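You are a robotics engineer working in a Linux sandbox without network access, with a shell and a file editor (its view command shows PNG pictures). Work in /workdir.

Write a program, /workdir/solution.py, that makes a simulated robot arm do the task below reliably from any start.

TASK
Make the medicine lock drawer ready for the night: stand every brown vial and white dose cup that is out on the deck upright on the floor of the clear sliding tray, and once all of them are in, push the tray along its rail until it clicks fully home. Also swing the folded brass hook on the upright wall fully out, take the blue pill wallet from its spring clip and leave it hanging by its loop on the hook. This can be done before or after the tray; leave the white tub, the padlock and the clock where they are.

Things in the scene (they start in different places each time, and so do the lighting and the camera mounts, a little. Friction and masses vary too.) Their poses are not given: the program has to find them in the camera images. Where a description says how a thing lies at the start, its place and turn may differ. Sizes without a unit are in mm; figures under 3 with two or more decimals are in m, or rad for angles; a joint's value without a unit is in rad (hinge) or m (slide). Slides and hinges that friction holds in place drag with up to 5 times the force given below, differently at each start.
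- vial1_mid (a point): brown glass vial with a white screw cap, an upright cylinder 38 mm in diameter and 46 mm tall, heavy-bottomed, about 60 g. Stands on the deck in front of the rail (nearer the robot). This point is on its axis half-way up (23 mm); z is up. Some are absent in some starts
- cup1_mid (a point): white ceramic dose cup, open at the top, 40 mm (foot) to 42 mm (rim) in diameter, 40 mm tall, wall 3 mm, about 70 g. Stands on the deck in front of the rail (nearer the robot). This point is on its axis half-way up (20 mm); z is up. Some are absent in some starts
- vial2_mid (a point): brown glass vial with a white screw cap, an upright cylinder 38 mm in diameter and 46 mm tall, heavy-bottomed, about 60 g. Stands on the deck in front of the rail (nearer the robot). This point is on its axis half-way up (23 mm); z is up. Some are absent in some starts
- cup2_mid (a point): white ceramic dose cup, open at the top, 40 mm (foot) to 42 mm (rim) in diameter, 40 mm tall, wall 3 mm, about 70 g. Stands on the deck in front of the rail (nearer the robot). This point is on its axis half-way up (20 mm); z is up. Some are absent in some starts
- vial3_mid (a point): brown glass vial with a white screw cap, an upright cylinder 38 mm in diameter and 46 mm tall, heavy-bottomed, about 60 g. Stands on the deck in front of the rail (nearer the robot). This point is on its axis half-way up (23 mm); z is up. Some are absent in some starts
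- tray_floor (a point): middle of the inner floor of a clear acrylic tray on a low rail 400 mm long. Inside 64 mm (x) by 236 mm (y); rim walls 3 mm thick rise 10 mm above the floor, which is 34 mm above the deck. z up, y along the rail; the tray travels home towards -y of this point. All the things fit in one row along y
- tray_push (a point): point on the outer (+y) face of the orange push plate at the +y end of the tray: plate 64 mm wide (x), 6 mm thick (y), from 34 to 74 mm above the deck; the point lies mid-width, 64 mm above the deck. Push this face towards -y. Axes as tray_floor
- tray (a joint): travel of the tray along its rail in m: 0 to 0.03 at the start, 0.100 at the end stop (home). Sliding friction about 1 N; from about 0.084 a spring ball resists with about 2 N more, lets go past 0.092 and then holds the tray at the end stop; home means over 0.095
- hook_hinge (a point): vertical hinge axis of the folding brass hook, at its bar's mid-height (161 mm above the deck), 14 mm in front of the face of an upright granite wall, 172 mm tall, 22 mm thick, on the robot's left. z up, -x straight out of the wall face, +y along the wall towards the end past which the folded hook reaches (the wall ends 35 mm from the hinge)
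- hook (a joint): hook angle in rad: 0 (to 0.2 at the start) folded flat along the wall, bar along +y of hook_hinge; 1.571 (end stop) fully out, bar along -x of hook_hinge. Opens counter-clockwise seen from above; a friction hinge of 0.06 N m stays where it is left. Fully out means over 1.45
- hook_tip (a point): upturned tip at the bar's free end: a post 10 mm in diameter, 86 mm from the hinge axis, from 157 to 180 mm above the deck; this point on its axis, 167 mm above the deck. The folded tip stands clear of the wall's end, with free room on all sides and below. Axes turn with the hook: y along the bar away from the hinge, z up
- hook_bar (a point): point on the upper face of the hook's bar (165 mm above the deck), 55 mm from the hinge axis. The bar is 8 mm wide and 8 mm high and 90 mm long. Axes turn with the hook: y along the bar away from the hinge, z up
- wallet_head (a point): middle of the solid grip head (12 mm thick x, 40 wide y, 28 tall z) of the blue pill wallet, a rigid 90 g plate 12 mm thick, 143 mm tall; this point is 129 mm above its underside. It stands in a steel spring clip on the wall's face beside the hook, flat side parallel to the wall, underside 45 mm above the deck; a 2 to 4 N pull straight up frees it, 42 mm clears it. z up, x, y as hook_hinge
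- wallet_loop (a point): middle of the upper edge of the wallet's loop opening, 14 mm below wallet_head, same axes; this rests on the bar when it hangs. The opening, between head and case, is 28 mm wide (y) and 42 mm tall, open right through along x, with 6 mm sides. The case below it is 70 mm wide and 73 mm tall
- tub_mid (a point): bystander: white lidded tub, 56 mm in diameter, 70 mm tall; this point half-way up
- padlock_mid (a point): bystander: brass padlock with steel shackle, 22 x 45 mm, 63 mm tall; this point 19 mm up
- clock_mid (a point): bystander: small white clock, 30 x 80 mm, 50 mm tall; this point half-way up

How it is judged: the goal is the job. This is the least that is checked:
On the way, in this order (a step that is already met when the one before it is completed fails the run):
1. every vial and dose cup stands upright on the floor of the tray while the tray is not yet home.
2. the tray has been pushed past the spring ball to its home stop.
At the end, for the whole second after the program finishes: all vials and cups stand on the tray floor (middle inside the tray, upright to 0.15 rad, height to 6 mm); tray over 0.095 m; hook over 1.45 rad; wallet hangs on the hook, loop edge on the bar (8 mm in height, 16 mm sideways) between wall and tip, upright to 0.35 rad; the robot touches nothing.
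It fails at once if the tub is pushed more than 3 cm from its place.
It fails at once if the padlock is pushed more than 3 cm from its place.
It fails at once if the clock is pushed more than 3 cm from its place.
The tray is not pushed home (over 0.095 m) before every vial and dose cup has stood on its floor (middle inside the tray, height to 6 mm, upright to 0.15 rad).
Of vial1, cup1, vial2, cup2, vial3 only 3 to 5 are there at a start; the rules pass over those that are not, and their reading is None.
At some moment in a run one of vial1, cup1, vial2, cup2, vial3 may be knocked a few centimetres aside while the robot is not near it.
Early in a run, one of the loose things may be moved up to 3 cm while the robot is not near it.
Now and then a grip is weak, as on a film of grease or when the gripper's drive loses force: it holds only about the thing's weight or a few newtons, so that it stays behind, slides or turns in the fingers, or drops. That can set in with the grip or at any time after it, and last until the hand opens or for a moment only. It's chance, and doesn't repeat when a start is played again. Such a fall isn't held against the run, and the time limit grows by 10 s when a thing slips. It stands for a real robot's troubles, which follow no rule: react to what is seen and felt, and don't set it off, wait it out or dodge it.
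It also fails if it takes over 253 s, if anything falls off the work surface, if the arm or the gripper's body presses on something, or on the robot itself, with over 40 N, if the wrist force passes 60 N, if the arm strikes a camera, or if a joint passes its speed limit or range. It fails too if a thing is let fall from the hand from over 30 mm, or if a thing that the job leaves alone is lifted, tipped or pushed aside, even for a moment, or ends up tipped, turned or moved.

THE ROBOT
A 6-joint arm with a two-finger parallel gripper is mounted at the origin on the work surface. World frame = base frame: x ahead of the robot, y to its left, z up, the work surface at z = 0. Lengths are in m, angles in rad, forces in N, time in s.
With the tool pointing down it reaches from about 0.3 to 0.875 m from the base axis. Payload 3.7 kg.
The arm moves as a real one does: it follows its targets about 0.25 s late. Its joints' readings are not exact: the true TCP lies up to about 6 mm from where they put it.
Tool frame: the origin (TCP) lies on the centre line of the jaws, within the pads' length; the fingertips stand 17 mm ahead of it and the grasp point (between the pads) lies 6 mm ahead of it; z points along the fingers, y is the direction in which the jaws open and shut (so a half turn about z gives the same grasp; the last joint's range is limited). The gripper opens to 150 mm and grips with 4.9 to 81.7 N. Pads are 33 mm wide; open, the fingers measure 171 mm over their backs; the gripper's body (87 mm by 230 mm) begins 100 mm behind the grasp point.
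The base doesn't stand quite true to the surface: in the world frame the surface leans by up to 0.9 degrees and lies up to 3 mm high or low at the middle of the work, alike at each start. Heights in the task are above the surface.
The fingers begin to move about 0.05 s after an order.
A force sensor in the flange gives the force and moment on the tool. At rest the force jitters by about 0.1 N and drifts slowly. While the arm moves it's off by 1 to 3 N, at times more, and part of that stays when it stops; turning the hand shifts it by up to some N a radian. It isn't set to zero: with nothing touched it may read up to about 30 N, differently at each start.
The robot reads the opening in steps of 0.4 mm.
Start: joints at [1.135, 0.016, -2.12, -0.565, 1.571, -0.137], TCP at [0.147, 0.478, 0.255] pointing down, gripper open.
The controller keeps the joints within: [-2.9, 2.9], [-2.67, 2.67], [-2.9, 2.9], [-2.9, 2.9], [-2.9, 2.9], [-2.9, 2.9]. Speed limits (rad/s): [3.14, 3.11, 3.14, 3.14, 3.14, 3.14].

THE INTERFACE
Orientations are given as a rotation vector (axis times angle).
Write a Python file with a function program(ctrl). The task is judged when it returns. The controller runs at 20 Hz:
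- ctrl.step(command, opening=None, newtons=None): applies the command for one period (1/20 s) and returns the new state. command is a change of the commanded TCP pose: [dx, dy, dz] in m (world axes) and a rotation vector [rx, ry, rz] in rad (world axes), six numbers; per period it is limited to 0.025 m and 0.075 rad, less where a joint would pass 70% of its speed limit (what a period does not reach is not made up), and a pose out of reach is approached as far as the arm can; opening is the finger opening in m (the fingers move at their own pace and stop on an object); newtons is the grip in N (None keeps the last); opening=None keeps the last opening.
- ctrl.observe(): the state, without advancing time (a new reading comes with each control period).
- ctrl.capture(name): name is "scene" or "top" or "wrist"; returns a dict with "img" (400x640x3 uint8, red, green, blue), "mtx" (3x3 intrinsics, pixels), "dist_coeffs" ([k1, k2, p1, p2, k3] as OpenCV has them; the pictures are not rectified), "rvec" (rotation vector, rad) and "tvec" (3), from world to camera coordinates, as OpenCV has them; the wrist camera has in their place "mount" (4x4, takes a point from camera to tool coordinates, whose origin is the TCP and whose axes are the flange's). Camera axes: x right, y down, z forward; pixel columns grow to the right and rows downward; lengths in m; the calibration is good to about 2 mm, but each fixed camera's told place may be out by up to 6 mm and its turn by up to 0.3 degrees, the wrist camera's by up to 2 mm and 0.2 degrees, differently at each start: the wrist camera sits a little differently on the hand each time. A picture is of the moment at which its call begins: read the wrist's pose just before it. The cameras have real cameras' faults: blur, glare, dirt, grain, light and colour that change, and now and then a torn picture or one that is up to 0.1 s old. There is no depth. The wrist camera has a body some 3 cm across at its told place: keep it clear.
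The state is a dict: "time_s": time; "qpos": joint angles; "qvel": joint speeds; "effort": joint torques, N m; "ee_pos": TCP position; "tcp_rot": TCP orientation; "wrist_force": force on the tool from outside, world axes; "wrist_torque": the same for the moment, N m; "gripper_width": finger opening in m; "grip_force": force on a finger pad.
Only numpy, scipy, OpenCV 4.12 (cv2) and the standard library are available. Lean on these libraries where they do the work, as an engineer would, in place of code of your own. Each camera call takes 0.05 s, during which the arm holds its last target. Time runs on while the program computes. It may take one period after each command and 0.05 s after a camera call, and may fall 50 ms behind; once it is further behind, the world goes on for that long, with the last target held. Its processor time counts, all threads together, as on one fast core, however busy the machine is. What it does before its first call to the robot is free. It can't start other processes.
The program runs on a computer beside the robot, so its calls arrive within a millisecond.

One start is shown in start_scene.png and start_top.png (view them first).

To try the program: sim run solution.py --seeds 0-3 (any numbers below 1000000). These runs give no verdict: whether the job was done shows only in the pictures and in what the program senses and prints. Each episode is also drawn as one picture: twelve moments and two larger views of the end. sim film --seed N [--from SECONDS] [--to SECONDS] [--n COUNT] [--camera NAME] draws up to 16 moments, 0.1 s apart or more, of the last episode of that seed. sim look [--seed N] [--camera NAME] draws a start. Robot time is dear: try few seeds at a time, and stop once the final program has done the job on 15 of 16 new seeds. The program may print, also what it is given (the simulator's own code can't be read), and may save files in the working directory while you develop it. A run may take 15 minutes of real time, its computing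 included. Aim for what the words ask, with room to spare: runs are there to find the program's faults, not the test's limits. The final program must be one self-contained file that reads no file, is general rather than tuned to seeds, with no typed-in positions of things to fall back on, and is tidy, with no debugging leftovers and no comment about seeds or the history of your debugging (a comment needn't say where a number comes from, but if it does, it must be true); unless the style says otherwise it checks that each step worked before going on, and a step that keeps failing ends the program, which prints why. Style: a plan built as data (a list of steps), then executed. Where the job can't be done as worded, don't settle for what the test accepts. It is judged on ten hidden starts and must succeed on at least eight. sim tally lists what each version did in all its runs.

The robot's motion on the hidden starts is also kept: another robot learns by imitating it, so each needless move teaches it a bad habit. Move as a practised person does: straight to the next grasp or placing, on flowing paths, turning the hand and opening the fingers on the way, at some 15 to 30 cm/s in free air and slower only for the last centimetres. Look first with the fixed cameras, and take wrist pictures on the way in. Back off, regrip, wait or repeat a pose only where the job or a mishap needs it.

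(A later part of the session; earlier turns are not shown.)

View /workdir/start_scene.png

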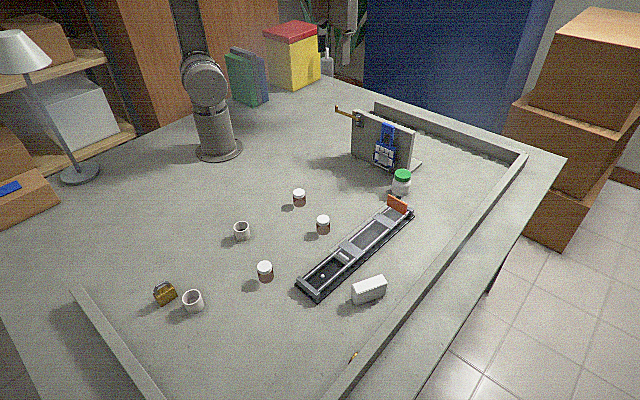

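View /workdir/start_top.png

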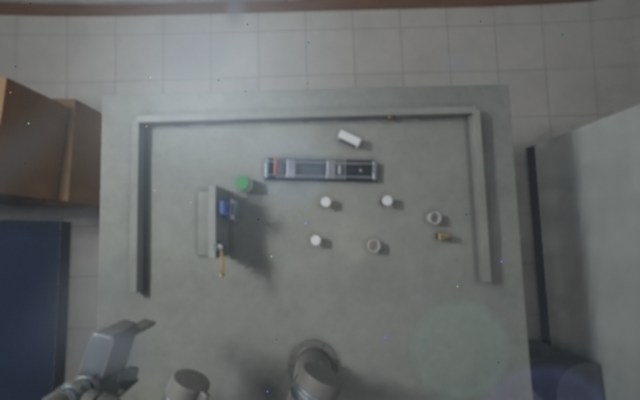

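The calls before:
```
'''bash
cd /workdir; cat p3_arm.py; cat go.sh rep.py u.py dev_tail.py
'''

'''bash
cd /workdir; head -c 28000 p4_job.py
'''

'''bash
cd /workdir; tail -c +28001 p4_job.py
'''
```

```text
# ---------------------------------------------------------------- the arm

PERIOD = 0.05
RAMP = 0.35                 # s to get up to speed
FREE_SPEED = 0.27
TURN_SPEED = 1.0
LINKS = np.array([(0, 0.068, 0.275), (0, 0, 0.416), (0, 0, 0.327), (0, 0, 0.213), (0, -0.260, 0), (0, 0, 0)])
JOINT_AXES = np.array([(0, 0, 1), (0, 1, 0), (0, -1, 0), (0, 1, 0), (0, 0, 1), (0, -1, 0)])


def hand_turn(yaw, pitch):
    """The hand points down, its camera side faces yaw, and pitch swings the fingers towards that side."""
    return Rotation.from_euler("ZXY", [yaw, np.pi, pitch])


def hand_points(opening):
    """Points on the outside of the fingers, the gripper's body, the camera and the wrist, in the tool frame."""
    reach = opening / 2 + FINGER_THICKNESS + 0.002
    return np.vstack([box_corners((-PAD_HALF_WIDTH, 0, PAD_HALF_WIDTH), (-reach, reach), (FINGERTIP, -0.02)),
                      box_corners((-0.046, 0.046), np.linspace(-0.115, 0.115, 9), (-0.094, -0.13, -0.17)),
                      box_corners((0.088,), (-0.012, 0.022), (-0.172,)),
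                      box_corners((-0.06, 0.06), (-0.06, 0.06), (-0.26, -0.32))])


def skeleton(angles):
    """The axes of the joints and the links that follow them."""
    frames = list(itertools.accumulate(Rotation.from_rotvec(JOINT_AXES * angles[:, None]).as_matrix(), np.matmul))
    return np.einsum("nij,nj->ni", frames, JOINT_AXES), np.einsum("nij,nj->ni", frames, LINKS)


def joint_steps(angles, twist):
    """The joint changes that give a small move of the TCP."""
    axes, links = skeleton(angles)
    to_tcp = np.cumsum(links[::-1], axis=0)[::-1]
    return np.linalg.lstsq(np.c_[np.cross(axes, to_tcp), axes].T, twist, rcond=None)[0]


@dataclass
class Stroke:
    """A straight move with eased ends. Strokes that overlap in time add up to a rounded path."""
    start: float
    cruise: float
    ramp: float
    change: np.ndarray

    @property
    def end(self):
        return self.start + self.cruise + self.ramp

    def share_done(self, clock):
        def covered(t):
            u = min(max(t / self.ramp, 0.0), 1.0)
            return self.ramp * (u ** 3 - u ** 4 / 2) + max(t - self.ramp, 0.0)
        return (covered(clock - self.start) - covered(clock - self.start - self.cruise)) / self.cruise


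class Arm:
    """Plays queued strokes on the robot. Its commanded pose is (x, y, z, yaw, pitch)."""

    def __init__(self, ctrl):
        self.ctrl = ctrl
        self.recent = deque(maxlen=4)
        self.read(ctrl.observe())
        self.sent = np.r_[self.tcp, np.arctan2(self.hand[1, 0], self.hand[0, 0]), 0.0]
        self.sent_turn = Rotation.from_matrix(self.hand)
        self.origin = self.sent.copy()
        self.strokes = []
        self.clock = self.path_end = 0.0
        self.stepped_at = self.time
        self.opening = self.newtons = None
        self.camera_shift = np.zeros(3)

    def read(self, state):
        self.time, self.angles, self.width = state["time_s"], state["qpos"], state["gripper_width"]
        self.tcp = DECK_TURN.T @ (state["ee_pos"] - DECK_ORIGIN)
        self.hand = DECK_TURN.T @ Rotation.from_rotvec(state["tcp_rot"]).as_matrix()
        self.force = DECK_TURN.T @ state["wrist_force"]
        if not self.recent or self.recent[-1][0] < self.time:
            self.recent.append((self.time, self.tcp, self.force))

    @property
    def velocity(self):
        (t0, p0, _), (t1, p1, _) = self.recent[max(len(self.recent) - 2, 0)], self.recent[-1]
        return (p1 - p0) / max(t1 - t0, PERIOD)

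    @property
    def steady_force(self):
        return np.median([force for _, _, force in self.recent], axis=0)

    @property
    def goal(self):
        return self.origin + sum(stroke.change for stroke in self.strokes)

    def calibrate_camera(self):
        """Find from the fingertips how the wrist camera really sits on the hand."""
        shot = self.ctrl.capture("wrist")
        view = View(shot, shot["mount"][:3, :3], shot["mount"][:3, 3])
        pose, score = view.fit(finger_outline(self.width), BASE, (0.003, 0.003, 0.003, 0), (MM, MM, MM, 1))
        if score > 0.75:
            self.camera_shift = -np.clip(pose[:3], -0.0025, 0.0025)

    def hide_in(self, view):
        """Mask the robot out of a fixed camera's view."""
        joints = np.cumsum(skeleton(self.angles)[1], axis=0)[:4]
        padding = box_corners(*[(-0.065, 0.065)] * 3)
        for a, b in zip(joints, joints[1:]):
            view.hide(np.vstack([a + padding, b + padding]))
        reach = self.width / 2 + 0.035
        for part in (box_corners((-0.05, 0.09), (-0.06, 0.06), (-0.3, -0.15)),
                     box_corners((-0.05, 0.05), (-0.122, 0.122), (-0.19, -0.085)),
                     box_corners((-0.024, 0.024), (-reach, reach), (-0.09, FINGERTIP))):
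            view.hide(self.tcp + part @ self.hand.T)

    def look(self):
        """A view from the wrist camera."""
        self.read(self.ctrl.observe())
        shot = self.ctrl.capture("wrist")
        mount = shot["mount"].copy()
        mount[:3, 3] += self.camera_shift
        return wrist_view(dict(shot, mount=mount), self.tcp, self.hand, self.width)

    def tick(self):
        """One control period. Time lost to the cameras is made up as far as the speed limits allow."""
        advance = PERIOD + min(self.ctrl.observe()["time_s"] - self.stepped_at, PERIOD)
        while True:
            pose = self.origin + sum(s.change * s.share_done(self.clock + advance) for s in self.strokes)
            turn = hand_turn(*pose[3:])
            twist = np.r_[DECK_TURN @ (pose - self.sent)[:3], DECK_TURN @ (turn * self.sent_turn.inv()).as_rotvec()]
            load = max(np.linalg.norm(twist[:3]) / 0.0245, np.linalg.norm(twist[3:]) / 0.073,
                       np.abs(joint_steps(self.angles, twist)).max() / 0.085)
            if load <= 1 or advance < 0.005:
                break
            advance *= 0.95 / load
        self.clock += advance
        self.sent, self.sent_turn = pose, turn
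        self.origin = self.origin + sum(s.change for s in self.strokes if s.end <= self.clock)
        self.strokes = [s for s in self.strokes if s.end > self.clock]
        self.read(self.ctrl.step(twist, opening=self.opening, newtons=self.newtons))
        self.stepped_at = self.time

    def stroke_to(self, start, point, yaw, pitch, speed, ramp):
        goal = self.goal
        change = np.r_[point, goal[3] if yaw is None else yaw, goal[4] if pitch is None else pitch] - goal
        cruise = max(np.linalg.norm(change[:3]) / speed, np.linalg.norm(change[3:]) / TURN_SPEED, PERIOD)
        self.strokes.append(Stroke(start, cruise, ramp, change))
        return self.strokes[-1]

    def glide(self, point, yaw=None, pitch=None, speed=FREE_SPEED, overlap=RAMP, ramp=RAMP):
        """Queue a stroke that begins `overlap` seconds before the path so far ends."""
        stroke = self.stroke_to(max(self.clock, self.path_end - overlap), point, yaw, pitch, speed, ramp)
        self.path_end = max(self.path_end, stroke.end)

    def steer(self, point, yaw=None):
        """Bend the path under way so that it ends over point."""
        if apart(point, self.goal) > 0.0004 or yaw is not None:
            self.stroke_to(self.clock, at_height(point, self.goal[2]), yaw, None, 0.15, 0.2)

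    def run(self, overlap=0.0, watch=None):
        """Play the path until `overlap` seconds of it are left. True if watch() broke it off."""
        while self.path_end - self.clock > overlap + 0.02:
            self.tick()
            if watch and watch():
                return True
        return False

    def wait(self, until, seconds):
        """Play on until the condition holds, for that long at most."""
        deadline = self.time + seconds
        while not until():
            if self.time > deadline:
                return False
            self.tick()
        return True

    def arrive(self, within, watch=None):
        """Play the path until the hand itself is near its end. True if watch() broke it off."""
        deadline = None
        while self.path_end - self.clock > RAMP or np.linalg.norm(self.tcp - self.goal[:3]) > within:
            self.tick()
            if watch and watch():
                return True
            if not self.strokes:
                deadline = deadline or self.time + 0.6
                if self.time > deadline:
                    break
        return False

    def halt(self):
        """Drop the path and stay where the hand is."""
        self.origin, self.strokes, self.path_end = self.sent.copy(), [], self.clock
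        self.stroke_to(self.clock, self.tcp, None, None, 0.4, PERIOD)

    def feel(self, direction, newtons):
        """A watch that halts the hand when it meets more than that force against the direction."""
        unloaded = self.steady_force

        def touched():
            if (unloaded - self.force) @ direction < newtons:
                return False
            self.halt()
            return True
        return touched

    def creep(self, point, touched, speed):
        """End the path slowly at point, or sooner on touching. True if it touched."""
        self.glide(point, speed=speed, overlap=0.2, ramp=0.1)
        return self.arrive(0.0012, touched)

    def grip(self, newtons):
        """Close until the fingers stop; returns their opening."""
        self.opening, self.newtons = 0.0, newtons
        widths = [self.width]
        while len(widths) < 4 or (widths[-2] - widths[-1] > 0.0006 and len(widths) < 30):
            self.tick()
            widths.append(self.width)
        return self.width

    def release(self, opening):
        """Open the fingers, and wait until they are clear of what they held."""
        clear = min(self.width + 0.008, opening - 0.002)
        self.opening = opening
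        self.wait(lambda: self.width > clear, 1.0)


#!/bin/bash
cd /workdir; cat p1_head.py p2_vis.py p3_arm.py p4_job.py $2 dev_tail.py > dev.py
sim run dev.py --seeds $1 > last.txt 2>&1
python3 - <<'P'
import re,os
t=open('last.txt').read()
for s,k in re.findall(r'seed (\d+): (?:(?!\nseed ).)*?key (\d+)',t,re.S):
    if os.path.exists(f'd/r{k}.pkl'): os.replace(f'd/r{k}.pkl',f'd/run{s}.pkl')
print('\n'.join(l for l in t.split('\n') if not re.search(r'key \d|printed:|done: ',l)))
P
from u import *
import sys
for s in sys.argv[1:]:
    r=pickle.load(open(f'd/run{s}.pkl','rb')); print('== seed',s,peaks(r))
    for o in r['out']:
        if not any(k in o for k in ('sight','done','G grip')): print(' ',o[:260])
import numpy as np, cv2, pickle
np.set_printoptions(precision=4,suppress=True,linewidth=160)
def L(i): return pickle.load(open(f'd/s{i}.pkl','rb'))
def ortho(c,z,x0=0.15,x1=0.9,y0=-0.55,y1=0.55,res=0.001,img=None):
    xs=np.arange(x1,x0,-res); ys=np.arange(y1,y0,-res)
    X,Y=np.meshgrid(xs,ys,indexing='ij')
    P=np.stack([X,Y,np.full_like(X,z)],-1).reshape(-1,3)
    uv=cv2.projectPoints(P,c['rvec'],c['tvec'],c['mtx'],c['dist_coeffs'])[0].reshape(*X.shape,2).astype(np.float32)
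    return cv2.remap(c['img'] if img is None else img,uv[...,0],uv[...,1],cv2.INTER_CUBIC)
def save(n,im): cv2.imwrite('v/'+n+'.png',im[...,::-1])
def grid(ims,n):
    ims=list(ims)
    while len(ims)%n: ims.append(np.zeros_like(ims[0]))
    return np.vstack([np.hstack(ims[i:i+n]) for i in range(0,len(ims),n)])
from scipy.spatial.transform import Rotation as Rot
def wc(s,c):
    T=np.eye(4);T[:3,:3]=Rot.from_rotvec(s['tcp_rot']).as_matrix();T[:3,3]=s['ee_pos']
    M=np.linalg.inv(T@c['mount']); c=dict(c); c['rvec']=Rot.from_matrix(M[:3,:3]).as_rotvec(); c['tvec']=M[:3,3].copy(); return c
def rect(c,o,a,b,ra,rb,res=0.0004,tick=0.01):
    A=np.arange(ra[0],ra[1],res);B=np.arange(rb[1],rb[0],-res)
    P=np.array(o)+A[None,:,None]*np.array(a)+B[:,None,None]*np.array(b)
    uv=cv2.projectPoints(P.reshape(-1,3),c['rvec'],c['tvec'],c['mtx'],c['dist_coeffs'])[0].reshape(len(B),len(A),2).astype(np.float32)
    im=cv2.remap(c['img'],uv[...,0],uv[...,1],cv2.INTER_CUBIC)
    for t in np.arange(np.ceil(ra[0]/tick),ra[1]/tick):
        x=int(round((t*tick-ra[0])/res)); im[:8,x:x+1]=(255,0,0)
        if t%2==0: cv2.putText(im,str(int(t*tick*1000)),(x-10,20),0,0.35,(255,0,0)); im[::6,x:x+1]=(255,0,0)
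    for t in np.arange(np.ceil(rb[0]/tick),rb[1]/tick):
        y=int(round((rb[1]-t*tick)/res)); im[y:y+1,:8]=(255,0,0)
        if t%2==0: cv2.putText(im,str(int(t*tick*1000)),(10,y+4),0,0.35,(255,0,0)); im[y:y+1,::6]=(255,0,0)
    return im
def ray(c,uv):
    R=cv2.Rodrigues(c['rvec'])[0]; o=-R.T@c['tvec']
    n=cv2.undistortPoints(np.array([[uv]],float),c['mtx'],c['dist_coeffs'])[0,0]
    d=R.T@np.r_[n,1]; return o,d/np.linalg.norm(d)
def onz(c,uv,z):
    o,d=ray(c,uv); return o+d*(z-o[2])/d[2]
def tri(obs):
    A=0;b=0
    for c,uv in obs:
        o,d=ray(c,uv);M=np.eye(3)-np.outer(d,d);A=A+M;b=b+M@o
    return np.linalg.solve(A,b)
def RUN(s):
    r=pickle.load(open(f'd/run{s}.pkl','rb'))
    for n,st,c in r['pics']: c['img']=cv2.imdecode(c['img'],1)
    return r
def sheet(r,t0,t1,name='wrist',n=12,cols=4,k=0.75):
    P=[(st,c) for nn,st,c in r['pics'] if nn==name and t0<=st['time_s']<=t1]
    P=[P[i] for i in np.unique(np.linspace(0,len(P)-1,n).astype(int))]; ims=[]
    for st,c in P:
        im=cv2.resize(c['img'],None,fx=k,fy=k,interpolation=cv2.INTER_AREA); cv2.putText(im,'%.2f'%st['time_s'],(5,20),0,0.6,(255,0,0),2); ims.append(im)
    save('a',grid(ims,cols))
def near(r,t,n='wrist',crop=None):
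    tt,im=min([(st['time_s'],c['img']) for nn,st,c in r['pics'] if nn==n],key=lambda w:abs(w[0]-t)); im=im.copy()
    if crop: x,y,k=crop; im=cv2.resize(im[y:y+400//k,x:x+640//k],(640,400),interpolation=cv2.INTER_CUBIC)
    cv2.putText(im,'%.2f'%tt,(5,20),0,0.6,(255,0,0),2); return im
def trace(r,t0,t1):
    f0=None
    for st,c,op in r['steps']:
        if t0<=st['time_s']<=t1:
            if f0 is None: f0=st['wrist_force']
            print('%.2f'%st['time_s'],(st['ee_pos']*1e3).round(1),(c[:3]*1e3).round(1),(st['wrist_force']-f0).round(1),'%.1f %.1f'%(st['gripper_width']*1e3,st['grip_force']))
def peaks(r,th=12):
    from scipy.ndimage import median_filter
    F=np.array([st['wrist_force'] for st,_,_ in r['steps']]);T=np.array([st['time_s'] for st,_,_ in r['steps']])
    d=np.linalg.norm(F-median_filter(F,(31,1)),axis=1); return [(round(float(t),2),int(x)) for i,(t,x) in enumerate(zip(T,d)) if x>th and x==d[max(i-8,0):i+8].max()]

_program=program
def program(ctrl):
    import pickle, builtins, traceback
    np.set_printoptions(precision=4,suppress=True,linewidth=200)
    rec={'steps':[],'pics':[],'out':[]}
    class W:
        def observe(s): return ctrl.observe()
        def step(s,c,opening=None,newtons=None):
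            st=ctrl.step(c,opening=opening,newtons=newtons); rec['steps'].append((st,np.array(c),opening)); return st
        def capture(s,n):
            st=ctrl.observe(); c=ctrl.capture(n); rec['pics'].append((n,st,c)); return c
    def pr(*a):
        rec['out'].append(a)
        if not str(a[0]).startswith('DBG'): builtins.print(*a)
    globals()['print']=pr
    key=int(abs(ctrl.observe()['wrist_force'][0]*1e4))
    builtins.print('key',key)
    try: _program(W())
    finally:
        rec['out']=[' '.join(map(str,a)) for a in rec['out']]
        for n,st,c in rec['pics']: c['img']=cv2.imencode('.jpg',c['img'],[cv2.IMWRITE_JPEG_QUALITY,98,cv2.IMWRITE_JPEG_SAMPLING_FACTOR,cv2.IMWRITE_JPEG_SAMPLING_FACTOR_444])[1]
        pickle.dump(rec,open('d/r%d.pkl'%key,'wb'))
```

```text
# ---------------------------------------------------------------- what is where

OPEN = 0.066                # opening for vials and cups
GRIP_HEIGHT = 0.032         # of the TCP above a thing's foot; keeps the fingertips above the tray's rim
TRAVEL_HEIGHT = 0.115       # the fingertips clear a loaded tray
CARRY_HEIGHT = 0.128        # so does a thing in the hand
WALL_HEIGHT = 0.228         # the fingertips clear the wall, the hook and the wallet
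ASIDE = np.array([0.24, 0.33, 0.30])    # here the hand leaves the fixed cameras a clear view
SLOT_PITCH = 0.046
SLOTS = {1: (0,), 2: (-2, 2), 3: (-2, 0, 2), 4: (-2, -1, 1, 2), 5: (-2, -1, 0, 1, 2)}
SEEN = {"vial": 0.55, "cup": 0.42}      # least score of a wrist sighting


class Mishap(Exception):
    """A step did not work. `remedy` lists steps to take before it is tried again."""

    def __init__(self, message, remedy=()):
        super().__init__(message)
        self.remedy = list(remedy)


class Track:
    """A pose, taken from the fixed cameras at first and then sharpened by wrist sightings."""

    def __init__(self, pose):
        self.reset(pose)

    def reset(self, pose, doubt=0.01):
        """Start again from a pose, or from a point, that is good to about `doubt`."""
        self.pose = np.r_[pose, 0.0][:4]
        self.prior = (self.pose.copy(), np.eye(2) / doubt ** 2)
        self.sightings = deque(maxlen=8)
        self.sure = False

    def add(self, pose, blur, drift):
        """Take in a sighting. A stale picture shifts it by up to `drift`, so it counts less in that direction."""
        spread = blur ** 2 * np.eye(2) + np.outer(drift, drift) * 0.4 ** 2
        self.sightings.append((pose - np.r_[0.12 * drift, 0, 0], np.linalg.inv(spread)))
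        poses, weights = map(np.array, zip(self.prior, *self.sightings))
        places = poses[:, :2]

        def misfits(place):
            return np.einsum("ni,nij,nj->n", places - place, weights, places - place)

        place = min(places[::-1], key=lambda p: np.log1p(misfits(p) / 4).sum())
        for _ in range(3):
            trust = 1 / (1 + misfits(place) / 4)
            trusted = weights * trust[:, None, None]
            place = np.linalg.solve(trusted.sum(axis=0), np.einsum("nij,nj->i", trusted, places))
        self.pose = np.r_[place, pose[2], np.median(poses[:, 3] if len(poses) % 2 else poses[1:, 3])]
        self.sure = np.sum(trust[1:] > 0.4) >= 2 and np.linalg.eigvalsh(trusted.sum(axis=0))[0] > 0.0035 ** -2


@dataclass(eq=False)
class Thing:
    """A vial or a cup. Its place is the middle of its foot, or the point under its middle when it lies."""
    kind: str
    track: Track
    slot: int = None
    state: str = "waiting"      # or "stowed", "lost", "lying"
    handled: bool = False
    seen_at: float = 0.0        # when the wrist camera last saw it stand

    @property
    def place(self):
        return self.track.pose[:3]

    @property
    def in_tray(self):
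        return self.place[2] > TRAY_FLOOR / 2


class World:
    """The map of the deck, and the looking that keeps it up to date."""

    def __init__(self, ctrl, arm):
        self.ctrl, self.arm = ctrl, arm
        self.looked_at = -1.0
        self.things = []
        self.hook_angle = 0.0

    @property
    def hook_reach(self):
        """How much further from the wall the hook reaches than when it is folded."""
        return 0.075 * max(np.sin(self.hook_angle), 0)

    def survey(self):
        """Map the deck with the fixed cameras."""
        self.arm.calibrate_camera()
        scene, top = (fixed_view([self.ctrl.capture(name) for _ in range(3)]) for name in ("scene", "top"))
        tray, self.tray_by_scene, self.tray_travel, tray_score = find_tray(scene, top)
        hinge, wall_score = find_wall(scene, top)
        if min(tray_score, wall_score) < 0.45:
            raise Mishap("the tray or the wall is not to be seen")
        self.tray, self.hinge = Track(tray), Track(hinge)
        self.tray_start = None
        self.deck = area(tray, (-0.42, -0.05), (-0.42, 0.42))
        padlock, _ = find_colour([scene], YELLOW, area(tray, (-0.4, -0.06), (-0.5, 0.0)) + 0.022 * UP, 0.01)
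        tub, _ = find_colour([scene, top], GREEN, area(tray, (-0.2, 0.2), (0.1, 0.5)) + 0.068 * UP, 0.015)
        self.bystanders = [(padlock, 0.034, 0.063), (tub, 0.034, 0.070)]
        found = [f for f in find_standing(self.deck, scene, top) if self.on_open_deck(f[1])][:5]
        self.things = [Thing(kind, Track(foot)) for kind, foot, score in found if score > 0.64]
        self.first_views = scene, top
        for view, thing in itertools.product(self.first_views, self.things):
            view.hide(thing.place + box_corners((-0.05, 0.05), (-0.05, 0.05), (0, 0.05)))
        print("DBG survey", tray, self.tray_travel, hinge, [(k, f, round(s, 2)) for k, f, s in found], self.arm.camera_shift)
        if not self.things:
            raise Mishap("no vial or cup is to be seen")

    def fixed(self, name, count=1):
        """A fixed camera's view without the robot, the wall and what hangs on it."""
        view = fixed_view([self.ctrl.capture(name) for _ in range(count)])
        self.arm.hide_in(view)
        corners = box_corners((-0.025 - self.hook_reach, 0.04), (-0.19, 0.045), (0.045 - HINGE_HEIGHT, 0.035))
        view.hide(np.array([outer(self.hinge.pose, *corner) for corner in corners]))
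        return view

    def glance(self):
        """A wrist view, or None if the last one is very recent."""
        if self.arm.time - self.looked_at < 0.14:
            return None
        view = self.arm.look()
        self.looked_at = self.arm.time
        return view

    def sight(self, view, model, track, span, turn=0.0, least=0.6, unless=None):
        """Look for a model near its track, and add what is found. None if the view does not show the spot."""
        if view.shows(model, track.pose) < 7:
            return None
        pose, score = view.fit(model, track.pose, (span, span, 0, turn))
        print("DBG sight %.2f n%d" % (self.arm.time, len(model)), pose * (1e3, 1e3, 1e3, 1), "%.2f v%.2f" % (score, np.linalg.norm(self.arm.velocity)), track.pose[:2] * 1e3, track.sure, self.arm.tcp)
        if score < least or unless and unless(view, pose[:3]):
            return False
        sight_line, velocity = pose[:3] - view.eye, self.arm.velocity
        drift = 0.1 * (velocity - sight_line * velocity[2] / sight_line[2])[:2]
        track.add(pose, 0.001 + 0.01 * apart(pose, self.arm.tcp), drift)
        return True

    def sight_thing(self, view, thing, span=0.02):
        seen = self.sight(view, TOPS[thing.kind], thing.track, span, least=SEEN[thing.kind], unless=brown_on_top)
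        if seen:
            thing.seen_at = self.arm.time
        return seen

    def on_open_deck(self, point):
        return (inner(self.hinge.pose, point)[0] < -0.02 and apart(point, BASE) > 0.28
                and abs(inner(self.tray.pose, point)[0]) > 0.05
                and all(apart(point, centre) > radius for centre, radius, _ in self.bystanders))

    def having(self, *states):
        return [thing for thing in self.things if thing.state in states]

    def tray_floor(self):
        return area(self.tray.pose, (-0.04, 0.04), (-0.125, 0.125)) + TRAY_FLOOR * UP

    def along_tray(self, thing):
        return inner(self.tray.pose, thing.place)[1]

    def review(self, view, grid):
        """Follow waiting things that have moved. Returns (kind, foot) of what stands on the grid besides."""
        if grid[0, 0, 2] == 0:
            found = [f for f in find_standing(grid, view) if self.on_open_deck(f[1])]
        else:
            found = [f for f in find_standing(grid, view) if abs(inner(self.tray.pose, f[1])[0]) < 0.022]
        known = self.having("waiting", "stowed")
        unseen = [t for t in self.having("waiting") if all(apart(t.place, foot) > 0.018 for _, foot, _ in found)]
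        strays = []
        for kind, foot, score in found:
            if score < 0.68 or any(apart(t.place, foot) <= 0.018 for t in known):
                continue
            thing = min((t for t in unseen if t.kind == kind), key=lambda t: apart(t.place, foot), default=None)
            if thing and apart(thing.place, foot) < 0.13:
                print(f"a {thing.kind} has moved by {apart(thing.place, foot) / MM:.0f} mm")
                thing.track.reset(foot)
                unseen.remove(thing)
            else:
                strays.append((kind, foot))
        return strays

    def review_tray(self, scene):
        """Follow things that have been knocked along the tray. Returns those that no longer seem to stand."""
        row = sorted(self.having("stowed"), key=self.along_tray)
        if not row:
            return []
        bias = (self.tray_by_scene - self.tray_start)[:3] * (1, 1, 0)
        fits = fit_row(scene, [t.kind for t in row], self.tray_floor() + bias, [t.place + bias for t in row])
        print("DBG row", self.arm.time, *["%s %.0f %.0f %.2f" % (t.kind, *(f - bias - t.place)[:2] * 1e3, s) for t, (f, s) in zip(row, fits)])
        doubtful = []
        for thing, (foot, score) in zip(row, fits):
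            if score < 0.3 and self.arm.time - thing.seen_at > 6:
                # A top in the shade is no brighter than its surroundings, but it still has an outline.
                _, outline = scene.fit(TOPS[thing.kind], np.r_[thing.place + bias, 0], (0.008, 0.008, 0, 0))
                print("DBG outline", outline)
                if outline < {"vial": 0.62, "cup": 0.18}[thing.kind]:
                    doubtful.append(thing)
            elif score > 0.45 and apart(foot - bias, thing.place) > 0.007:
                print(f"a {thing.kind} in the tray has moved by {apart(foot - bias, thing.place) / MM:.0f} mm")
                thing.track.reset(foot - bias)
        return doubtful

    def search(self, thing):
        """Find a lost thing with the fixed cameras. What the wrist camera did not find standing must be lying."""
        views = self.fixed("scene", 3), self.fixed("top", 3)
        for grid in (self.deck, self.tray_floor()):
            for kind, foot in self.review(views[0], grid):
                if kind == thing.kind and apart(foot, thing.place) > 0.04:
                    thing.track.reset(foot)
                    thing.state = "waiting"
                    return True
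        grid = area(self.tray.pose, (-0.42, 0.16), (-0.42, 0.42)) + 0.025 * UP
        news = sum(news_map(now, first, grid) for now, first in zip(views, self.first_views)) / 2
        news = cv2.GaussianBlur(news, (0, 0), 4) * (abs(inner(self.tray.pose, grid)[..., 0]) > 0.05)
        for other in self.having("waiting", "stowed"):
            news[np.linalg.norm((grid - other.place)[..., :2], axis=2) < 0.045] = 0
        print("DBG news", news.max(), grid.reshape(-1, 3)[news.argmax()])
        if news.max() > 0.3:
            thing.track.reset(at_height(grid.reshape(-1, 3)[news.argmax()], 0))
        elif not thing.in_tray:
            return False
        thing.state = "lying"
        return True

    def gap(self, points, ignore):
        """The least distance from the points to anything on the deck but `ignore`."""
        posts = self.bystanders + [(outer(self.tray.pose, x, 0.121), 0.012, 0.074) for x in (-0.022, 0, 0.022)]
        posts += [(t.place, DIAMETER[t.kind] / 2, t.place[2] + HEIGHT[t.kind])
                  for t in self.things if t is not ignore and t.state != "lost"]
        gaps = [np.maximum(np.linalg.norm((points - centre)[:, :2], axis=1) - radius, points[:, 2] - top)
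                for centre, radius, top in posts]
        for pose, low, high, top in ((self.tray.pose, (-0.037, -0.255), (0.037, 0.185), TRAY_FLOOR + 0.01),
                                     (self.hinge.pose, (-0.025 - self.hook_reach, -0.19), (0.1, 0.095), WALLET_TOP)):
            flat = inner(pose, points)[:, :2]
            gaps.append(np.maximum(np.maximum(low - flat, flat - high).max(axis=1), points[:, 2] - top))
        return np.min(gaps)

    def room_for(self, thing):
        """The free spot along the tray that is nearest to the thing's slot, or None."""
        radius = DIAMETER[thing.kind] / 2
        ys = np.arange(-0.1, 0.1, 0.0005)
        gaps = np.min([0.118 - abs(ys) - radius] + [abs(ys - self.along_tray(t)) - radius - DIAMETER[t.kind] / 2
                                                    for t in self.having("stowed") if t is not thing], axis=0)
        cost = abs(ys - thing.slot * SLOT_PITCH) + 3 * np.maximum(0.004 - gaps, 0) + (gaps < 0.0025)
        return ys[cost.argmin()] if cost.min() < 1 else None


# ---------------------------------------------------------------- the steps

@dataclass
class Step:
    """An action, which may return further steps to be taken next."""
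    name: str
    action: callable
    arguments: tuple = ()
    failures: int = 0


class Job:
    def __init__(self, ctrl):
        self.arm = Arm(ctrl)
        self.world = World(ctrl, self.arm)
        self.wallet = None

    def plan(self):
        """Survey the deck, and list the steps, with the things in the order that makes the way shortest."""
        world = self.world
        world.survey()
        slots = SLOTS[len(world.things)]
        places = [outer(world.tray.pose, y=slot * SLOT_PITCH) for slot in slots]

        def length(order):
            way = [self.arm.tcp] + [p for thing, place in zip(order, places) for p in (thing.place, place)]
            return sum(map(apart, way, way[1:]))

        order = min(itertools.permutations(world.things), key=length)
        for thing, slot in zip(order, slots):
            thing.slot = slot
        return [*map(self.stow_step, order),
                Step("push the tray home", self.close_tray),
                Step("swing the hook out", self.swing_hook),
                Step("hang the wallet on the hook", self.hang_wallet),
                Step("check the tray once more", self.check_load)]

    def stow_step(self, thing):
        return Step(f"stand a {thing.kind} in the tray", self.stow, (thing,))

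    # ------------------------------------------------ moving about

    def travel(self, point, yaw, pitch=0.0, overlap=RAMP):
        """Queue the way to a point, keeping above the wall and the hook while near them."""
        arm, world = self.arm, self.world
        start, end = arm.goal, np.r_[point, yaw, pitch]
        depths = [inner(world.hinge.pose, p[:3])[0] + 0.075 + world.hook_reach for p in (start, end)]
        if max(depths) > 0:
            for depth, share in zip(depths, (0, 1)):
                via = start + (share if depth > 0 else depths[0] / (depths[0] - depths[1])) * (end - start)
                if via[2] < WALL_HEIGHT - MM:
                    arm.glide(at_height(via, WALL_HEIGHT), *via[3:], overlap=overlap)
                    overlap = 0.1 if depth > 0 else RAMP
        arm.glide(point, yaw, pitch, overlap=overlap)

    def withdraw(self):
        """After a mishap: stop, and rise clear."""
        arm = self.arm
        arm.halt()
        height = WALL_HEIGHT if arm.tcp[2] > CARRY_HEIGHT + 0.02 else TRAVEL_HEIGHT
        arm.glide(at_height(arm.goal, max(arm.goal[2], height)), speed=0.15)
        arm.arrive(0.01)

    def hand_gap(self, thing, tcp, yaw, pitch=0.0):
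        return self.world.gap(tcp + hand_turn(yaw, pitch).apply(hand_points(OPEN)), thing)

    # ------------------------------------------------ vials and cups

    def stow(self, thing):
        """Stand a thing in the tray, wherever and however it is now."""
        world = self.world
        if thing.state == "lost":
            self.travel(ASIDE, np.pi / 2)
            self.arm.arrive(0.01)
            if not world.search(thing):
                if thing.handled:
                    raise Mishap(f"the {thing.kind} is nowhere to be seen")
                world.things.remove(thing)
                return print(f"what looked like a {thing.kind} is none")
        for _ in range(3):
            if thing.state == "lying":
                self.inspect(thing)
            if thing.state == "lying":
                self.turn_over(thing)
        if thing.state == "lying":
            raise Mishap(f"the {thing.kind} still lies on its side")
        if not thing.in_tray and world.room_for(thing) is None:
            raise Mishap("the tray has no gap left", self.closing_up_steps())
        self.approach(thing)
        if thing.in_tray:
            thing.state = "stowed"
        else:
            self.put(thing, self.pick(thing))

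    def closing_up_steps(self):
        """Steps that move the things in the tray up to its far end."""
        world = self.world
        row = sorted(world.having("stowed"), key=world.along_tray)
        for slot, thing in enumerate(row + world.having("waiting", "lost", "lying"), -2):
            thing.slot = slot
        return [Step(f"move a {thing.kind} along the tray", self.reseat, (thing,))
                for thing in row if world.along_tray(thing) > thing.slot * SLOT_PITCH + 0.004]

    def reseat(self, thing):
        if thing.state != "stowed":
            return [self.stow_step(thing)]
        thing.state = "waiting"
        self.approach(thing)
        self.put(thing, self.pick(thing))

    def grasp_yaw(self, thing):
        """The turn nearest to that needed at the tray which leaves the fingers room."""
        square = self.world.tray.pose[3] + np.pi / 2
        tcp = thing.place + GRIP_HEIGHT * UP
        return min(square + np.arange(-11, 7) * 0.15,
                   key=lambda yaw: abs(yaw - square) + 300 * max(0.014 - self.hand_gap(thing, tcp, yaw), 0))

    def aim_at(self, thing):
        """Keep the path on a standing thing, and an eye on its neighbours."""
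        arm, world = self.arm, self.world
        if apart(arm.tcp, thing.place) > 0.15 or arm.tcp[2] < thing.place[2] + 0.07 or not (view := world.glance()):
            return
        if not world.sight_thing(view, thing) and not thing.track.sure:
            nearby = world.tray_floor() if thing.in_tray else area(np.r_[thing.place, 0], (-0.11, 0.11), (-0.11, 0.11))
            world.review(view, nearby)
        for other in world.having("waiting"):
            if other is not thing and apart(other.place, thing.place) < 0.12 and not other.track.sure:
                if world.sight_thing(view, other) is False:
                    world.review(view, area(np.r_[at_height(other.place, 0), 0], (-0.08, 0.08), (-0.08, 0.08)))
        arm.steer(thing.place)

    def approach(self, thing):
        """Bring the open hand over a standing thing."""
        arm = self.arm
        for other in self.world.having("waiting"):
            other.track.reset(other.place)
        hover, yaw = at_height(thing.place, TRAVEL_HEIGHT), self.grasp_yaw(thing)
        if self.hand_gap(thing, hover, yaw) < 0.005:
            raise Mishap(f"the {thing.kind} stands too near the wall")
        arm.opening = OPEN
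        self.travel(hover, yaw, overlap=0.25)
        arm.run(RAMP, lambda: self.aim_at(thing))
        if not arm.wait(lambda: self.aim_at(thing) or thing.track.sure and apart(arm.tcp, thing.place) < 0.075, 1.8):
            thing.state = "lost"
            raise Mishap(f"the {thing.kind} does not stand where it did")

    def pick(self, thing):
        """Go down and grip. Returns the thing's foot in the tool frame."""
        arm = self.arm
        tcp = thing.place + GRIP_HEIGHT * UP
        if self.hand_gap(thing, tcp, arm.goal[3]) < 0.004:
            yaw = self.grasp_yaw(thing)
            if self.hand_gap(thing, tcp, yaw) < -0.003:
                raise Mishap(f"there is no room for the fingers around the {thing.kind}")
            arm.glide(at_height(tcp, TRAVEL_HEIGHT), yaw)
            arm.run(0.1)
        arm.glide(tcp, speed=0.15, overlap=0.1 if thing.in_tray else RAMP)
        arm.run(0.55, lambda: self.aim_at(thing))
        bumped = arm.feel(-UP, 9)
        if arm.arrive(0.005, lambda: self.aim_at(thing) or bumped()):
            raise Mishap(f"the fingers met something on the way down to the {thing.kind}")
        self.grip(thing)
        thing.kind = "cup" if arm.width > 0.0392 else "vial"
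        return (thing.place - arm.tcp) @ arm.hand * (1, 0, 1)

    def grip(self, thing):
        if abs(self.arm.grip(14) - DIAMETER[thing.kind]) > 0.0055:
            self.arm.release(OPEN)
            raise Mishap(f"the fingers missed the {thing.kind}")
        print("DBG grip", self.arm.time, self.arm.width, self.arm.tcp, thing.place)
        thing.handled = True

    def mind_grip(self, thing):
        """If the fingers have closed on nothing, the thing is now somewhere below them."""
        arm = self.arm
        if arm.width < 0.032:
            x, y, _ = inner(self.world.tray.pose, arm.tcp)
            thing.track.reset(at_height(arm.tcp, TRAY_FLOOR * (abs(x) < 0.025 and abs(y) < 0.118)))
            thing.state = "waiting"
            raise Mishap(f"the {thing.kind} slipped from the fingers")

    def lower(self, thing, height, watch=lambda: None):
        """Let the held thing down until it stands, which should be with the TCP at `height`. False if it fouls."""
        arm = self.arm
        touched = arm.feel(-UP, 4.5)

        def mind():
            self.mind_grip(thing)
            return watch() or touched()

        arm.glide(at_height(arm.goal, height + 0.0005), speed=0.11)
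        if not arm.run(0.2, mind):
            arm.creep(at_height(arm.goal, height - 0.003), mind, 0.012)
        print("DBG put", arm.time, inner(self.world.tray.pose, arm.tcp), arm.tcp[2] - height)
        return arm.tcp[2] < height + 0.03

    def put(self, thing, foot):
        """Carry the held thing to a free spot in the tray, stand it there and see that it stays."""
        arm, world = self.arm, self.world
        yaw = world.tray.pose[3] + np.pi / 2
        origin = arm.goal
        y = world.room_for(thing)
        shape = box_corners((-0.021, 0.021), (-0.021, 0.021), (0, HEIGHT[thing.kind]))

        def over_spot():
            return at_height(outer(world.tray.pose, y=y) - hand_turn(yaw, 0).apply(foot), CARRY_HEIGHT)

        def aim():
            self.mind_grip(thing)
            if apart(arm.tcp, arm.goal) < 0.15 and arm.tcp[2] > 0.105 and (view := world.glance()):
                for place in [arm.tcp + arm.hand @ foot] + [t.place for t in world.having("stowed")]:
                    view.hide(place + shape)
                world.sight(view, TRAY, world.tray, 0.016)
                arm.steer(over_spot())

        def give_up(why):
            arm.glide(at_height(arm.goal, CARRY_HEIGHT), speed=0.2)
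            arm.glide(at_height(origin, CARRY_HEIGHT), origin[3])
            arm.run(0.1, lambda: self.mind_grip(thing))
            self.lower(thing, thing.place[2] + foot[2])
            arm.release(OPEN)
            raise Mishap(why)

        if y is None:
            give_up("the tray has no gap left")
        if world.tray_start is not None:
            world.tray.reset(world.tray.pose, 0.002)
        arm.glide(at_height(origin, CARRY_HEIGHT), speed=0.2)
        arm.glide(over_spot(), yaw, overlap=0.3)
        arm.run(0.45, aim)
        if world.having("stowed"):
            world.review_tray(world.fixed("scene"))
            if (y := world.room_for(thing)) is None:
                give_up("the tray has no gap left")
            arm.steer(over_spot())
        arm.run(0.12, aim)
        if not arm.wait(lambda: aim() or (world.tray.sure or world.tray_start is not None)
                        and apart(arm.tcp, arm.goal) < 0.015, 2.0):
            give_up("the wrist camera does not find the tray")
        if not self.lower(thing, TRAY_FLOOR + foot[2], aim):
            give_up("something is in the way in the tray")
        arm.release(OPEN)
        if world.tray_start is None:
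            world.tray_start = world.tray.pose.copy()
        thing.track.reset(at_height(arm.tcp + arm.hand @ foot, TRAY_FLOOR), 0.002)
        thing.state = "stowed"
        arm.glide(at_height(arm.goal, TRAVEL_HEIGHT), speed=0.2)
        arm.run(0.4)
        if not arm.wait(lambda: (view := world.glance()) and world.sight_thing(view, thing, 0.008), 1.0):
            thing.state = "waiting"
            raise Mishap(f"the {thing.kind} does not stand where it was put")
        if world.having("waiting"):
            world.review(world.fixed("scene"), world.deck)

    def inspect(self, thing):
        """Look at a lying thing from three sides, and at both ends of a cup, to tell which way its top points."""
        arm = self.arm

        def view_from(offset, yaw):
            hover = thing.place - turned(yaw) @ (*offset, -TRAVEL_HEIGHT)
            hover[:2] *= np.clip(apart(hover, BASE), 0.36, 0.8) / apart(hover, BASE)
            if self.hand_gap(thing, hover, yaw) < 0.015:
                hover[2] = WALL_HEIGHT
            self.travel(hover, yaw)
            arm.arrive(0.003)
            return arm.look()

        arm.opening = OPEN
        views = [view_from(offset, np.pi / 2) for offset in ((0.11, -0.11), (0.11, 0.11), (-0.02, 0))]
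        if all(self.world.sight_thing(view, thing, 0.03) for view in views):
            thing.state = "waiting"
            return
        pose, score = fit_lying(views, thing.kind, thing.place)
        print("DBG inspect", pose, score)
        if score < 0.33:
            thing.state = "lost"
            raise Mishap(f"the {thing.kind} does not lie where it seemed to")
        thing.track.reset(pose)
        if thing.kind == "cup":
            yaw = (pose[3] + np.pi / 2 + 1.0) % np.pi - 1.0
            ends = [pose + (0, 0, 0, turn) for turn in (0, np.pi)]
            mouths = [view_from((0.06, 0.18 * np.sin(yaw - end[3])), yaw).fit(LYING_MOUTH, end, (0.004, 0.004, 0, 0.1))[1]
                      for end in ends]
            print("DBG mouths", mouths)
            thing.track.reset(ends[np.argmax(mouths)])

    def turn_over(self, thing):
        """Grip a lying thing aslant and swing it upright; where it lies awkwardly, only lay it in the open."""
        arm, world = self.arm, self.world
        pose, half = thing.track.pose, HEIGHT[thing.kind] / 2

        def workable(tcp, yaw, pitch, lean, margin):
            """The wrist must lean sideways or away from the base, lest the elbow come down on the deck."""
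            bearing = np.arctan2(tcp[1], tcp[0])
            return (abs(yaw - bearing) < 2.3 and (lean is None or np.cos(lean - bearing) > -0.2)
                    and self.hand_gap(thing, tcp, yaw, pitch) > margin)

        options = []
        for k in range(-4, 4):
            yaw, pitch = pose[3] + k * np.pi, np.pi / 4 * (1 if k % 2 else -1)
            aslant, above = outer(pose, 0.029 - half, 0, 0.028), outer(pose, 0, 0, 0.029)
            if not thing.in_tray and workable(aslant, yaw, pitch, pose[3], 0.004):
                options.append((0, abs(yaw - arm.goal[3]), aslant, yaw, pitch))
            if workable(above, yaw, 0.0, None, -0.002):
                options.append((1, abs(yaw - arm.goal[3]), above, yaw, 0.0))
        if not options:
            raise Mishap(f"there is no room for the fingers around the lying {thing.kind}")
        _, _, tcp, yaw, pitch = min(options, key=lambda option: option[:2])

        # The thing needs room, and so does a hand that leans towards its foot, or next time towards its top.
        spots = [outer(world.tray.pose, x, y, 0.029 - TRAY_FLOOR)
                 for x in np.arange(-0.3, -0.09, 0.03) for y in np.arange(-0.24, 0.25, 0.04)]
        choices = sorted(((spot, turn) for spot in spots if 0.4 < apart(spot, BASE) < 0.62 for turn in np.arange(-8, 9) * 0.3),
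                         key=lambda choice: apart(choice[0], tcp) + 0.1 * abs(choice[1]))
        slant = pitch or np.pi / 4 * np.cos(yaw - pose[3])
        lean = pose[3] + (np.pi if pitch else 0)
        spot, turn = next((c for c in choices if world.gap(c[0][None] * (1, 1, 0), thing) > 0.06
                           and workable(c[0], yaw + c[1], -slant, lean + c[1], 0.01)), (None, None))
        if spot is None:
```

```text
            raise Mishap(f"there is no room to stand the {thing.kind} up")

        arm.glide(at_height(tcp, CARRY_HEIGHT), yaw, pitch)
        arm.glide(tcp, speed=0.1, overlap=0.1)
        arm.run(0.7)
        if arm.arrive(0.003, arm.feel(-UP, 8)):
            raise Mishap(f"the fingers met something on the way down to the {thing.kind}")
        self.grip(thing)
        marker = (outer(pose, -half, 0, DIAMETER[thing.kind] / 2) if pitch else pose[:3]) - arm.tcp
        marker = hand_turn(yaw + turn, -pitch).apply(marker @ arm.hand)
        arm.glide(at_height(tcp, CARRY_HEIGHT), speed=0.2)
        arm.glide(at_height(spot, CARRY_HEIGHT), yaw + turn, -pitch, overlap=0.2)
        arm.run(0.1, lambda: self.mind_grip(thing))
        self.lower(thing, -marker[2])
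        arm.release(OPEN)
        thing.track.reset(np.r_[at_height(arm.tcp + marker, 0), 0 if pitch else pose[3] + turn])
        thing.state = "waiting" if pitch else "lying"
        arm.glide(at_height(arm.goal, CARRY_HEIGHT), speed=0.15)
        arm.run(0.1)

    # ------------------------------------------------ the tray

    def check_load(self):
        """See that everything stands in the tray, and that nothing is left on the deck."""
        world = self.world
        scene = world.fixed("scene")
        for thing in world.review_tray(scene):
            thing.state = "waiting"
        for kind, foot in world.review(scene, world.deck):
            free = set(SLOTS[5]) - {thing.slot for thing in world.things}
            if free:
                world.things.append(Thing(kind, Track(foot), min(free)))
        if left := world.having("waiting"):
            raise Mishap("not everything is seen to stand in the tray", map(self.stow_step, left))

    def close_tray(self):
        """Push the plate with the edges of the closed fingers until the tray meets its end stop."""
        arm, world = self.arm, self.world
        touching = PLATE_FACE + PAD_HALF_WIDTH + 0.002
        homeward = -turned(world.tray.pose[3])[:, 1]
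        home = touching + inner(world.tray.pose, world.tray_start[:3])[1] - world.tray_travel

        def at(y, z=0.073):
            return at_height(outer(world.tray.pose, y=y), z)

        self.travel(at(touching + 0.009, TRAVEL_HEIGHT), world.tray.pose[3] + np.pi / 2, overlap=0.2)
        arm.wait(lambda: arm.tcp[2] > 0.1, 2.0)
        arm.opening, arm.newtons = 0.0, 20
        arm.run(0.15)
        self.check_load()
        arm.glide(at(touching + 0.009), speed=0.12, overlap=0.15)
        if arm.run(0.1, arm.feel(-UP, 9)):
            raise Mishap("the fingers met something behind the push plate")
        stopped = arm.feel(homeward, 11)
        arm.glide(at(touching - 0.003), speed=0.04)
        arm.glide(at(home + 0.003), speed=0.08)
        hit = arm.run(0.2, stopped) or arm.creep(at(home - 0.01), stopped, 0.012)
        pushed = touching - inner(world.tray.pose, arm.tcp)[1]
        print("DBG push", hit, touching - pushed - home, arm.time)
        for track in [world.tray] + [thing.track for thing in world.things]:
            track.reset(track.pose + np.r_[max(pushed, 0) * homeward, 0], 0.002)
        arm.glide(arm.goal[:3] - 0.008 * homeward, speed=0.1, ramp=0.15)
        arm.run(0.1)
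        if not hit or touching - pushed > home + 0.007:
            raise Mishap("the tray did not reach its end stop")
        arm.glide(at_height(arm.goal, TRAVEL_HEIGHT), overlap=0.15)

    # ------------------------------------------------ the hook and the wallet

    def read_hook(self, view):
        """Update the hook's angle. False if the view does not show the bar."""
        world = self.world
        hinge = world.hinge.pose
        pose, score = view.fit(BAR, hinge + (0, 0, 0, 0.8), (0, 0, 0, 0.96), (1, 1, 1, 0.04))
        print("DBG hook", self.arm.time, pose[3] - hinge[3], score)
        if score > 0.55:
            world.hook_angle = pose[3] - hinge[3]
        return score > 0.55

    def swing_hook(self):
        """Sweep the bar round with a corner of the closed fingers until it meets its stop."""
        arm, world = self.arm, self.world
        hinge = world.hinge
        first = world.hook_angle - 0.25 if world.hook_angle > 0.3 else -0.14
        along_wall = turned(hinge.pose[3])[:, 1]

        def at(angle, z=0.168):
            corner = turned(angle) @ (0.004, 0.058, 0)
            return at_height(outer(hinge.pose, *corner + (FINGER_THICKNESS, PAD_HALF_WIDTH, 0)), z)

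        def aim():
            if apart(arm.tcp, arm.goal) < 0.13 and arm.tcp[2] > 0.2 and (view := world.glance()):
                world.sight(view, WALL, hinge, 0.016, 0.06)
                arm.steer(at(first))

        arm.opening = 0.0
        self.travel(at(first, WALL_HEIGHT), hinge.pose[3] - np.pi / 2)
        arm.run(0.25, aim)
        if not arm.wait(lambda: aim() or hinge.sure, 1.5):
            raise Mishap("the wrist camera does not find the hinge")
        arm.glide(at(first), speed=0.13)
        bumped = arm.feel(-UP, 9)
        if arm.run(0.25, lambda: aim() or bumped()):
            raise Mishap("the fingers met something behind the hook")
        stopped = arm.feel(-along_wall, 10)
        for angle in np.linspace(first, np.pi / 2 - 0.045, 10)[1:]:
            arm.glide(at(angle), speed=0.08)
        if not arm.run(0.2, stopped):
            stopped = arm.feel(-along_wall, 4)
            hit = arm.creep(at(np.pi / 2 + 0.08), stopped, 0.005)
            print("DBG swing", hit, inner(hinge.pose, arm.tcp) - inner(hinge.pose, at(np.pi / 2)), arm.time)
        arm.glide(arm.goal[:3] + 0.006 * along_wall, speed=0.1, ramp=0.1)
        arm.glide(at_height(arm.goal, WALL_HEIGHT), overlap=0.1)
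        arm.run(0.15)
        if not arm.wait(lambda: (view := world.glance()) and self.read_hook(view) and world.hook_angle > 1.5, 1.0):
            raise Mishap(f"the hook is not seen to be fully out (at {world.hook_angle:.2f} rad)")

    def hang_wallet(self):
        """Draw the wallet from its clip, thread its loop over the tip and let it down on the bar."""
        self.thread_wallet(self.draw_wallet())

    def draw_wallet(self):
        """Grip the wallet's head and pull it out of the clip. Returns its loop's edge in the tool frame."""
        arm, world = self.arm, self.world
        hinge = world.hinge
        drawn_before = self.wallet is not None
        head = Track(self.wallet if drawn_before else np.r_[outer(hinge.pose, *CLIP), hinge.pose[3]])

        def aim():
            if arm.tcp[2] > head.pose[2] + 0.022 and (view := world.glance()):
                world.sight(view, HEAD, head, 0.008, least=0.7)
                arm.steer(head.pose)

        arm.opening = 0.04
        arm.glide(at_height(arm.goal, max(arm.goal[2], WALL_HEIGHT + 0.042 * drawn_before)))
        arm.glide(at_height(head.pose, arm.goal[2]), hinge.pose[3] - np.pi / 2, speed=0.2, overlap=0.2)
        if drawn_before:
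            arm.arrive(0.002)
            pose, score = arm.look().fit(HEAD, head.pose + (0, 0, 0.022, 0), (0.002, 0.0, 0.026, 0))
            print("DBG again", pose, score)
            if score < 0.7:
                raise Mishap("the wallet is not in its clip")
            head.reset(np.r_[at_height(head.pose, max(pose[2], WALLET_TOP)), head.pose[3]])
        arm.run(0.25, aim)
        if not arm.wait(lambda: aim() or head.sure, 1.5):
            raise Mishap("the wrist camera does not find the wallet")
        # The head is gripped above the wall's top: the gap behind it is hardly wider than a finger.
        arm.opening = 0.022
        arm.glide(head.pose[:3], speed=0.06, overlap=0.15)
        bumped = arm.feel(-UP, 7)
        if arm.arrive(0.002, lambda: aim() or bumped()):
            raise Mishap("the fingers met something on the way down to the wallet")
        if not drawn_before:
            self.wallet = head.pose.copy()
        if abs(arm.grip(18) - 0.012) > 0.003:
            arm.release(0.022)
            raise Mishap("the fingers missed the wallet")
        print("DBG wallet", arm.time, arm.width, inner(hinge.pose, arm.tcp), arm.force - arm.steady_force)
        loop = (head.pose[:3] - 0.028 * UP - arm.tcp) @ arm.hand * (1, 0, 1)
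        arm.glide(at_height(arm.goal, WALLET_TOP + 0.058), speed=0.11)
        arm.run(0.15, self.mind_wallet)
        return loop

    def mind_wallet(self):
        if self.arm.width < 0.008:
            raise Mishap("the wallet slipped from the fingers")

    def thread_wallet(self, loop):
        arm, world = self.arm, self.world
        hinge = world.hinge.pose
        reach = hand_turn(*arm.goal[3:]).apply(loop)
        on_bar, over_tip = 0.165, 0.192

        def at(x, y, z):
            """The TCP's place when the loop's edge is at x, y from the hinge and z above the deck."""
            return at_height(outer(hinge, x, y), z) - reach

        arm.glide(at(-0.116, -0.045, over_tip + 0.012), speed=0.2, overlap=0.15)
        arm.glide(at(-0.116, 0, over_tip), speed=0.15)
        arm.run(0.15, self.mind_wallet)
        arm.glide(at(-0.052, 0, over_tip), speed=0.09, overlap=0.15)
        caught = arm.feel(turned(hinge[3])[:, 0], 6)
        if arm.run(0.25, lambda: self.mind_wallet() or caught()):
            arm.glide(at(-0.116, 0, over_tip), speed=0.06)
            raise Mishap("the loop caught on the hook's tip")
        touched = arm.feel(-UP, 4)
        arm.glide(at(-0.052, 0, on_bar + 0.001), speed=0.05, overlap=0.25)
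        hit = arm.run(0.2, touched) or arm.creep(at(-0.052, 0, on_bar - 0.005), touched, 0.012)
        print("DBG hang", hit, (arm.tcp + reach)[2] - on_bar, arm.time)
        arm.release(0.028)
        arm.glide(at_height(arm.goal, 0.255), speed=0.18)
        arm.run(0.1)
        hung = np.r_[at_height(outer(hinge, -0.052), on_bar + 0.028), hinge[3]]

        def hangs():
            view = world.glance()
            if view: print("DBG hung", view.fit(HEAD, hung, (0.02, 0.02, 0, 0.2), (0.002, 0.002, 1, 0.1)), hung)
            return view and view.fit(HEAD, hung, (0.02, 0.02, 0, 0.2), (0.002, 0.002, 1, 0.1))[1] > 0.7

        if not arm.wait(hangs, 1.5):
            raise Mishap("the wallet does not hang on the hook")


# ---------------------------------------------------------------- running the plan

TRIES = 6


def program(ctrl):
    job = Job(ctrl)
    plan = deque([Step("survey the deck", job.plan)])
    while plan:
        step = plan.popleft()
        try:
            plan.extendleft(reversed(step.action(*step.arguments) or []))
            print(f"{job.arm.time:5.1f} s  done: {step.name}")
        except Mishap as mishap:
            print(f"{job.arm.time:5.1f} s  failed to {step.name}: {mishap}")
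            job.withdraw()
            step.failures += 1
            if step.failures == TRIES:
                print(f"Giving up: could not {step.name} in {TRIES} tries; {mishap}.")
                return
            plan.extendleft(reversed(mishap.remedy + [step]))
    job.arm.run()
    print("The tray is loaded and home, and the wallet hangs on the hook.")
```

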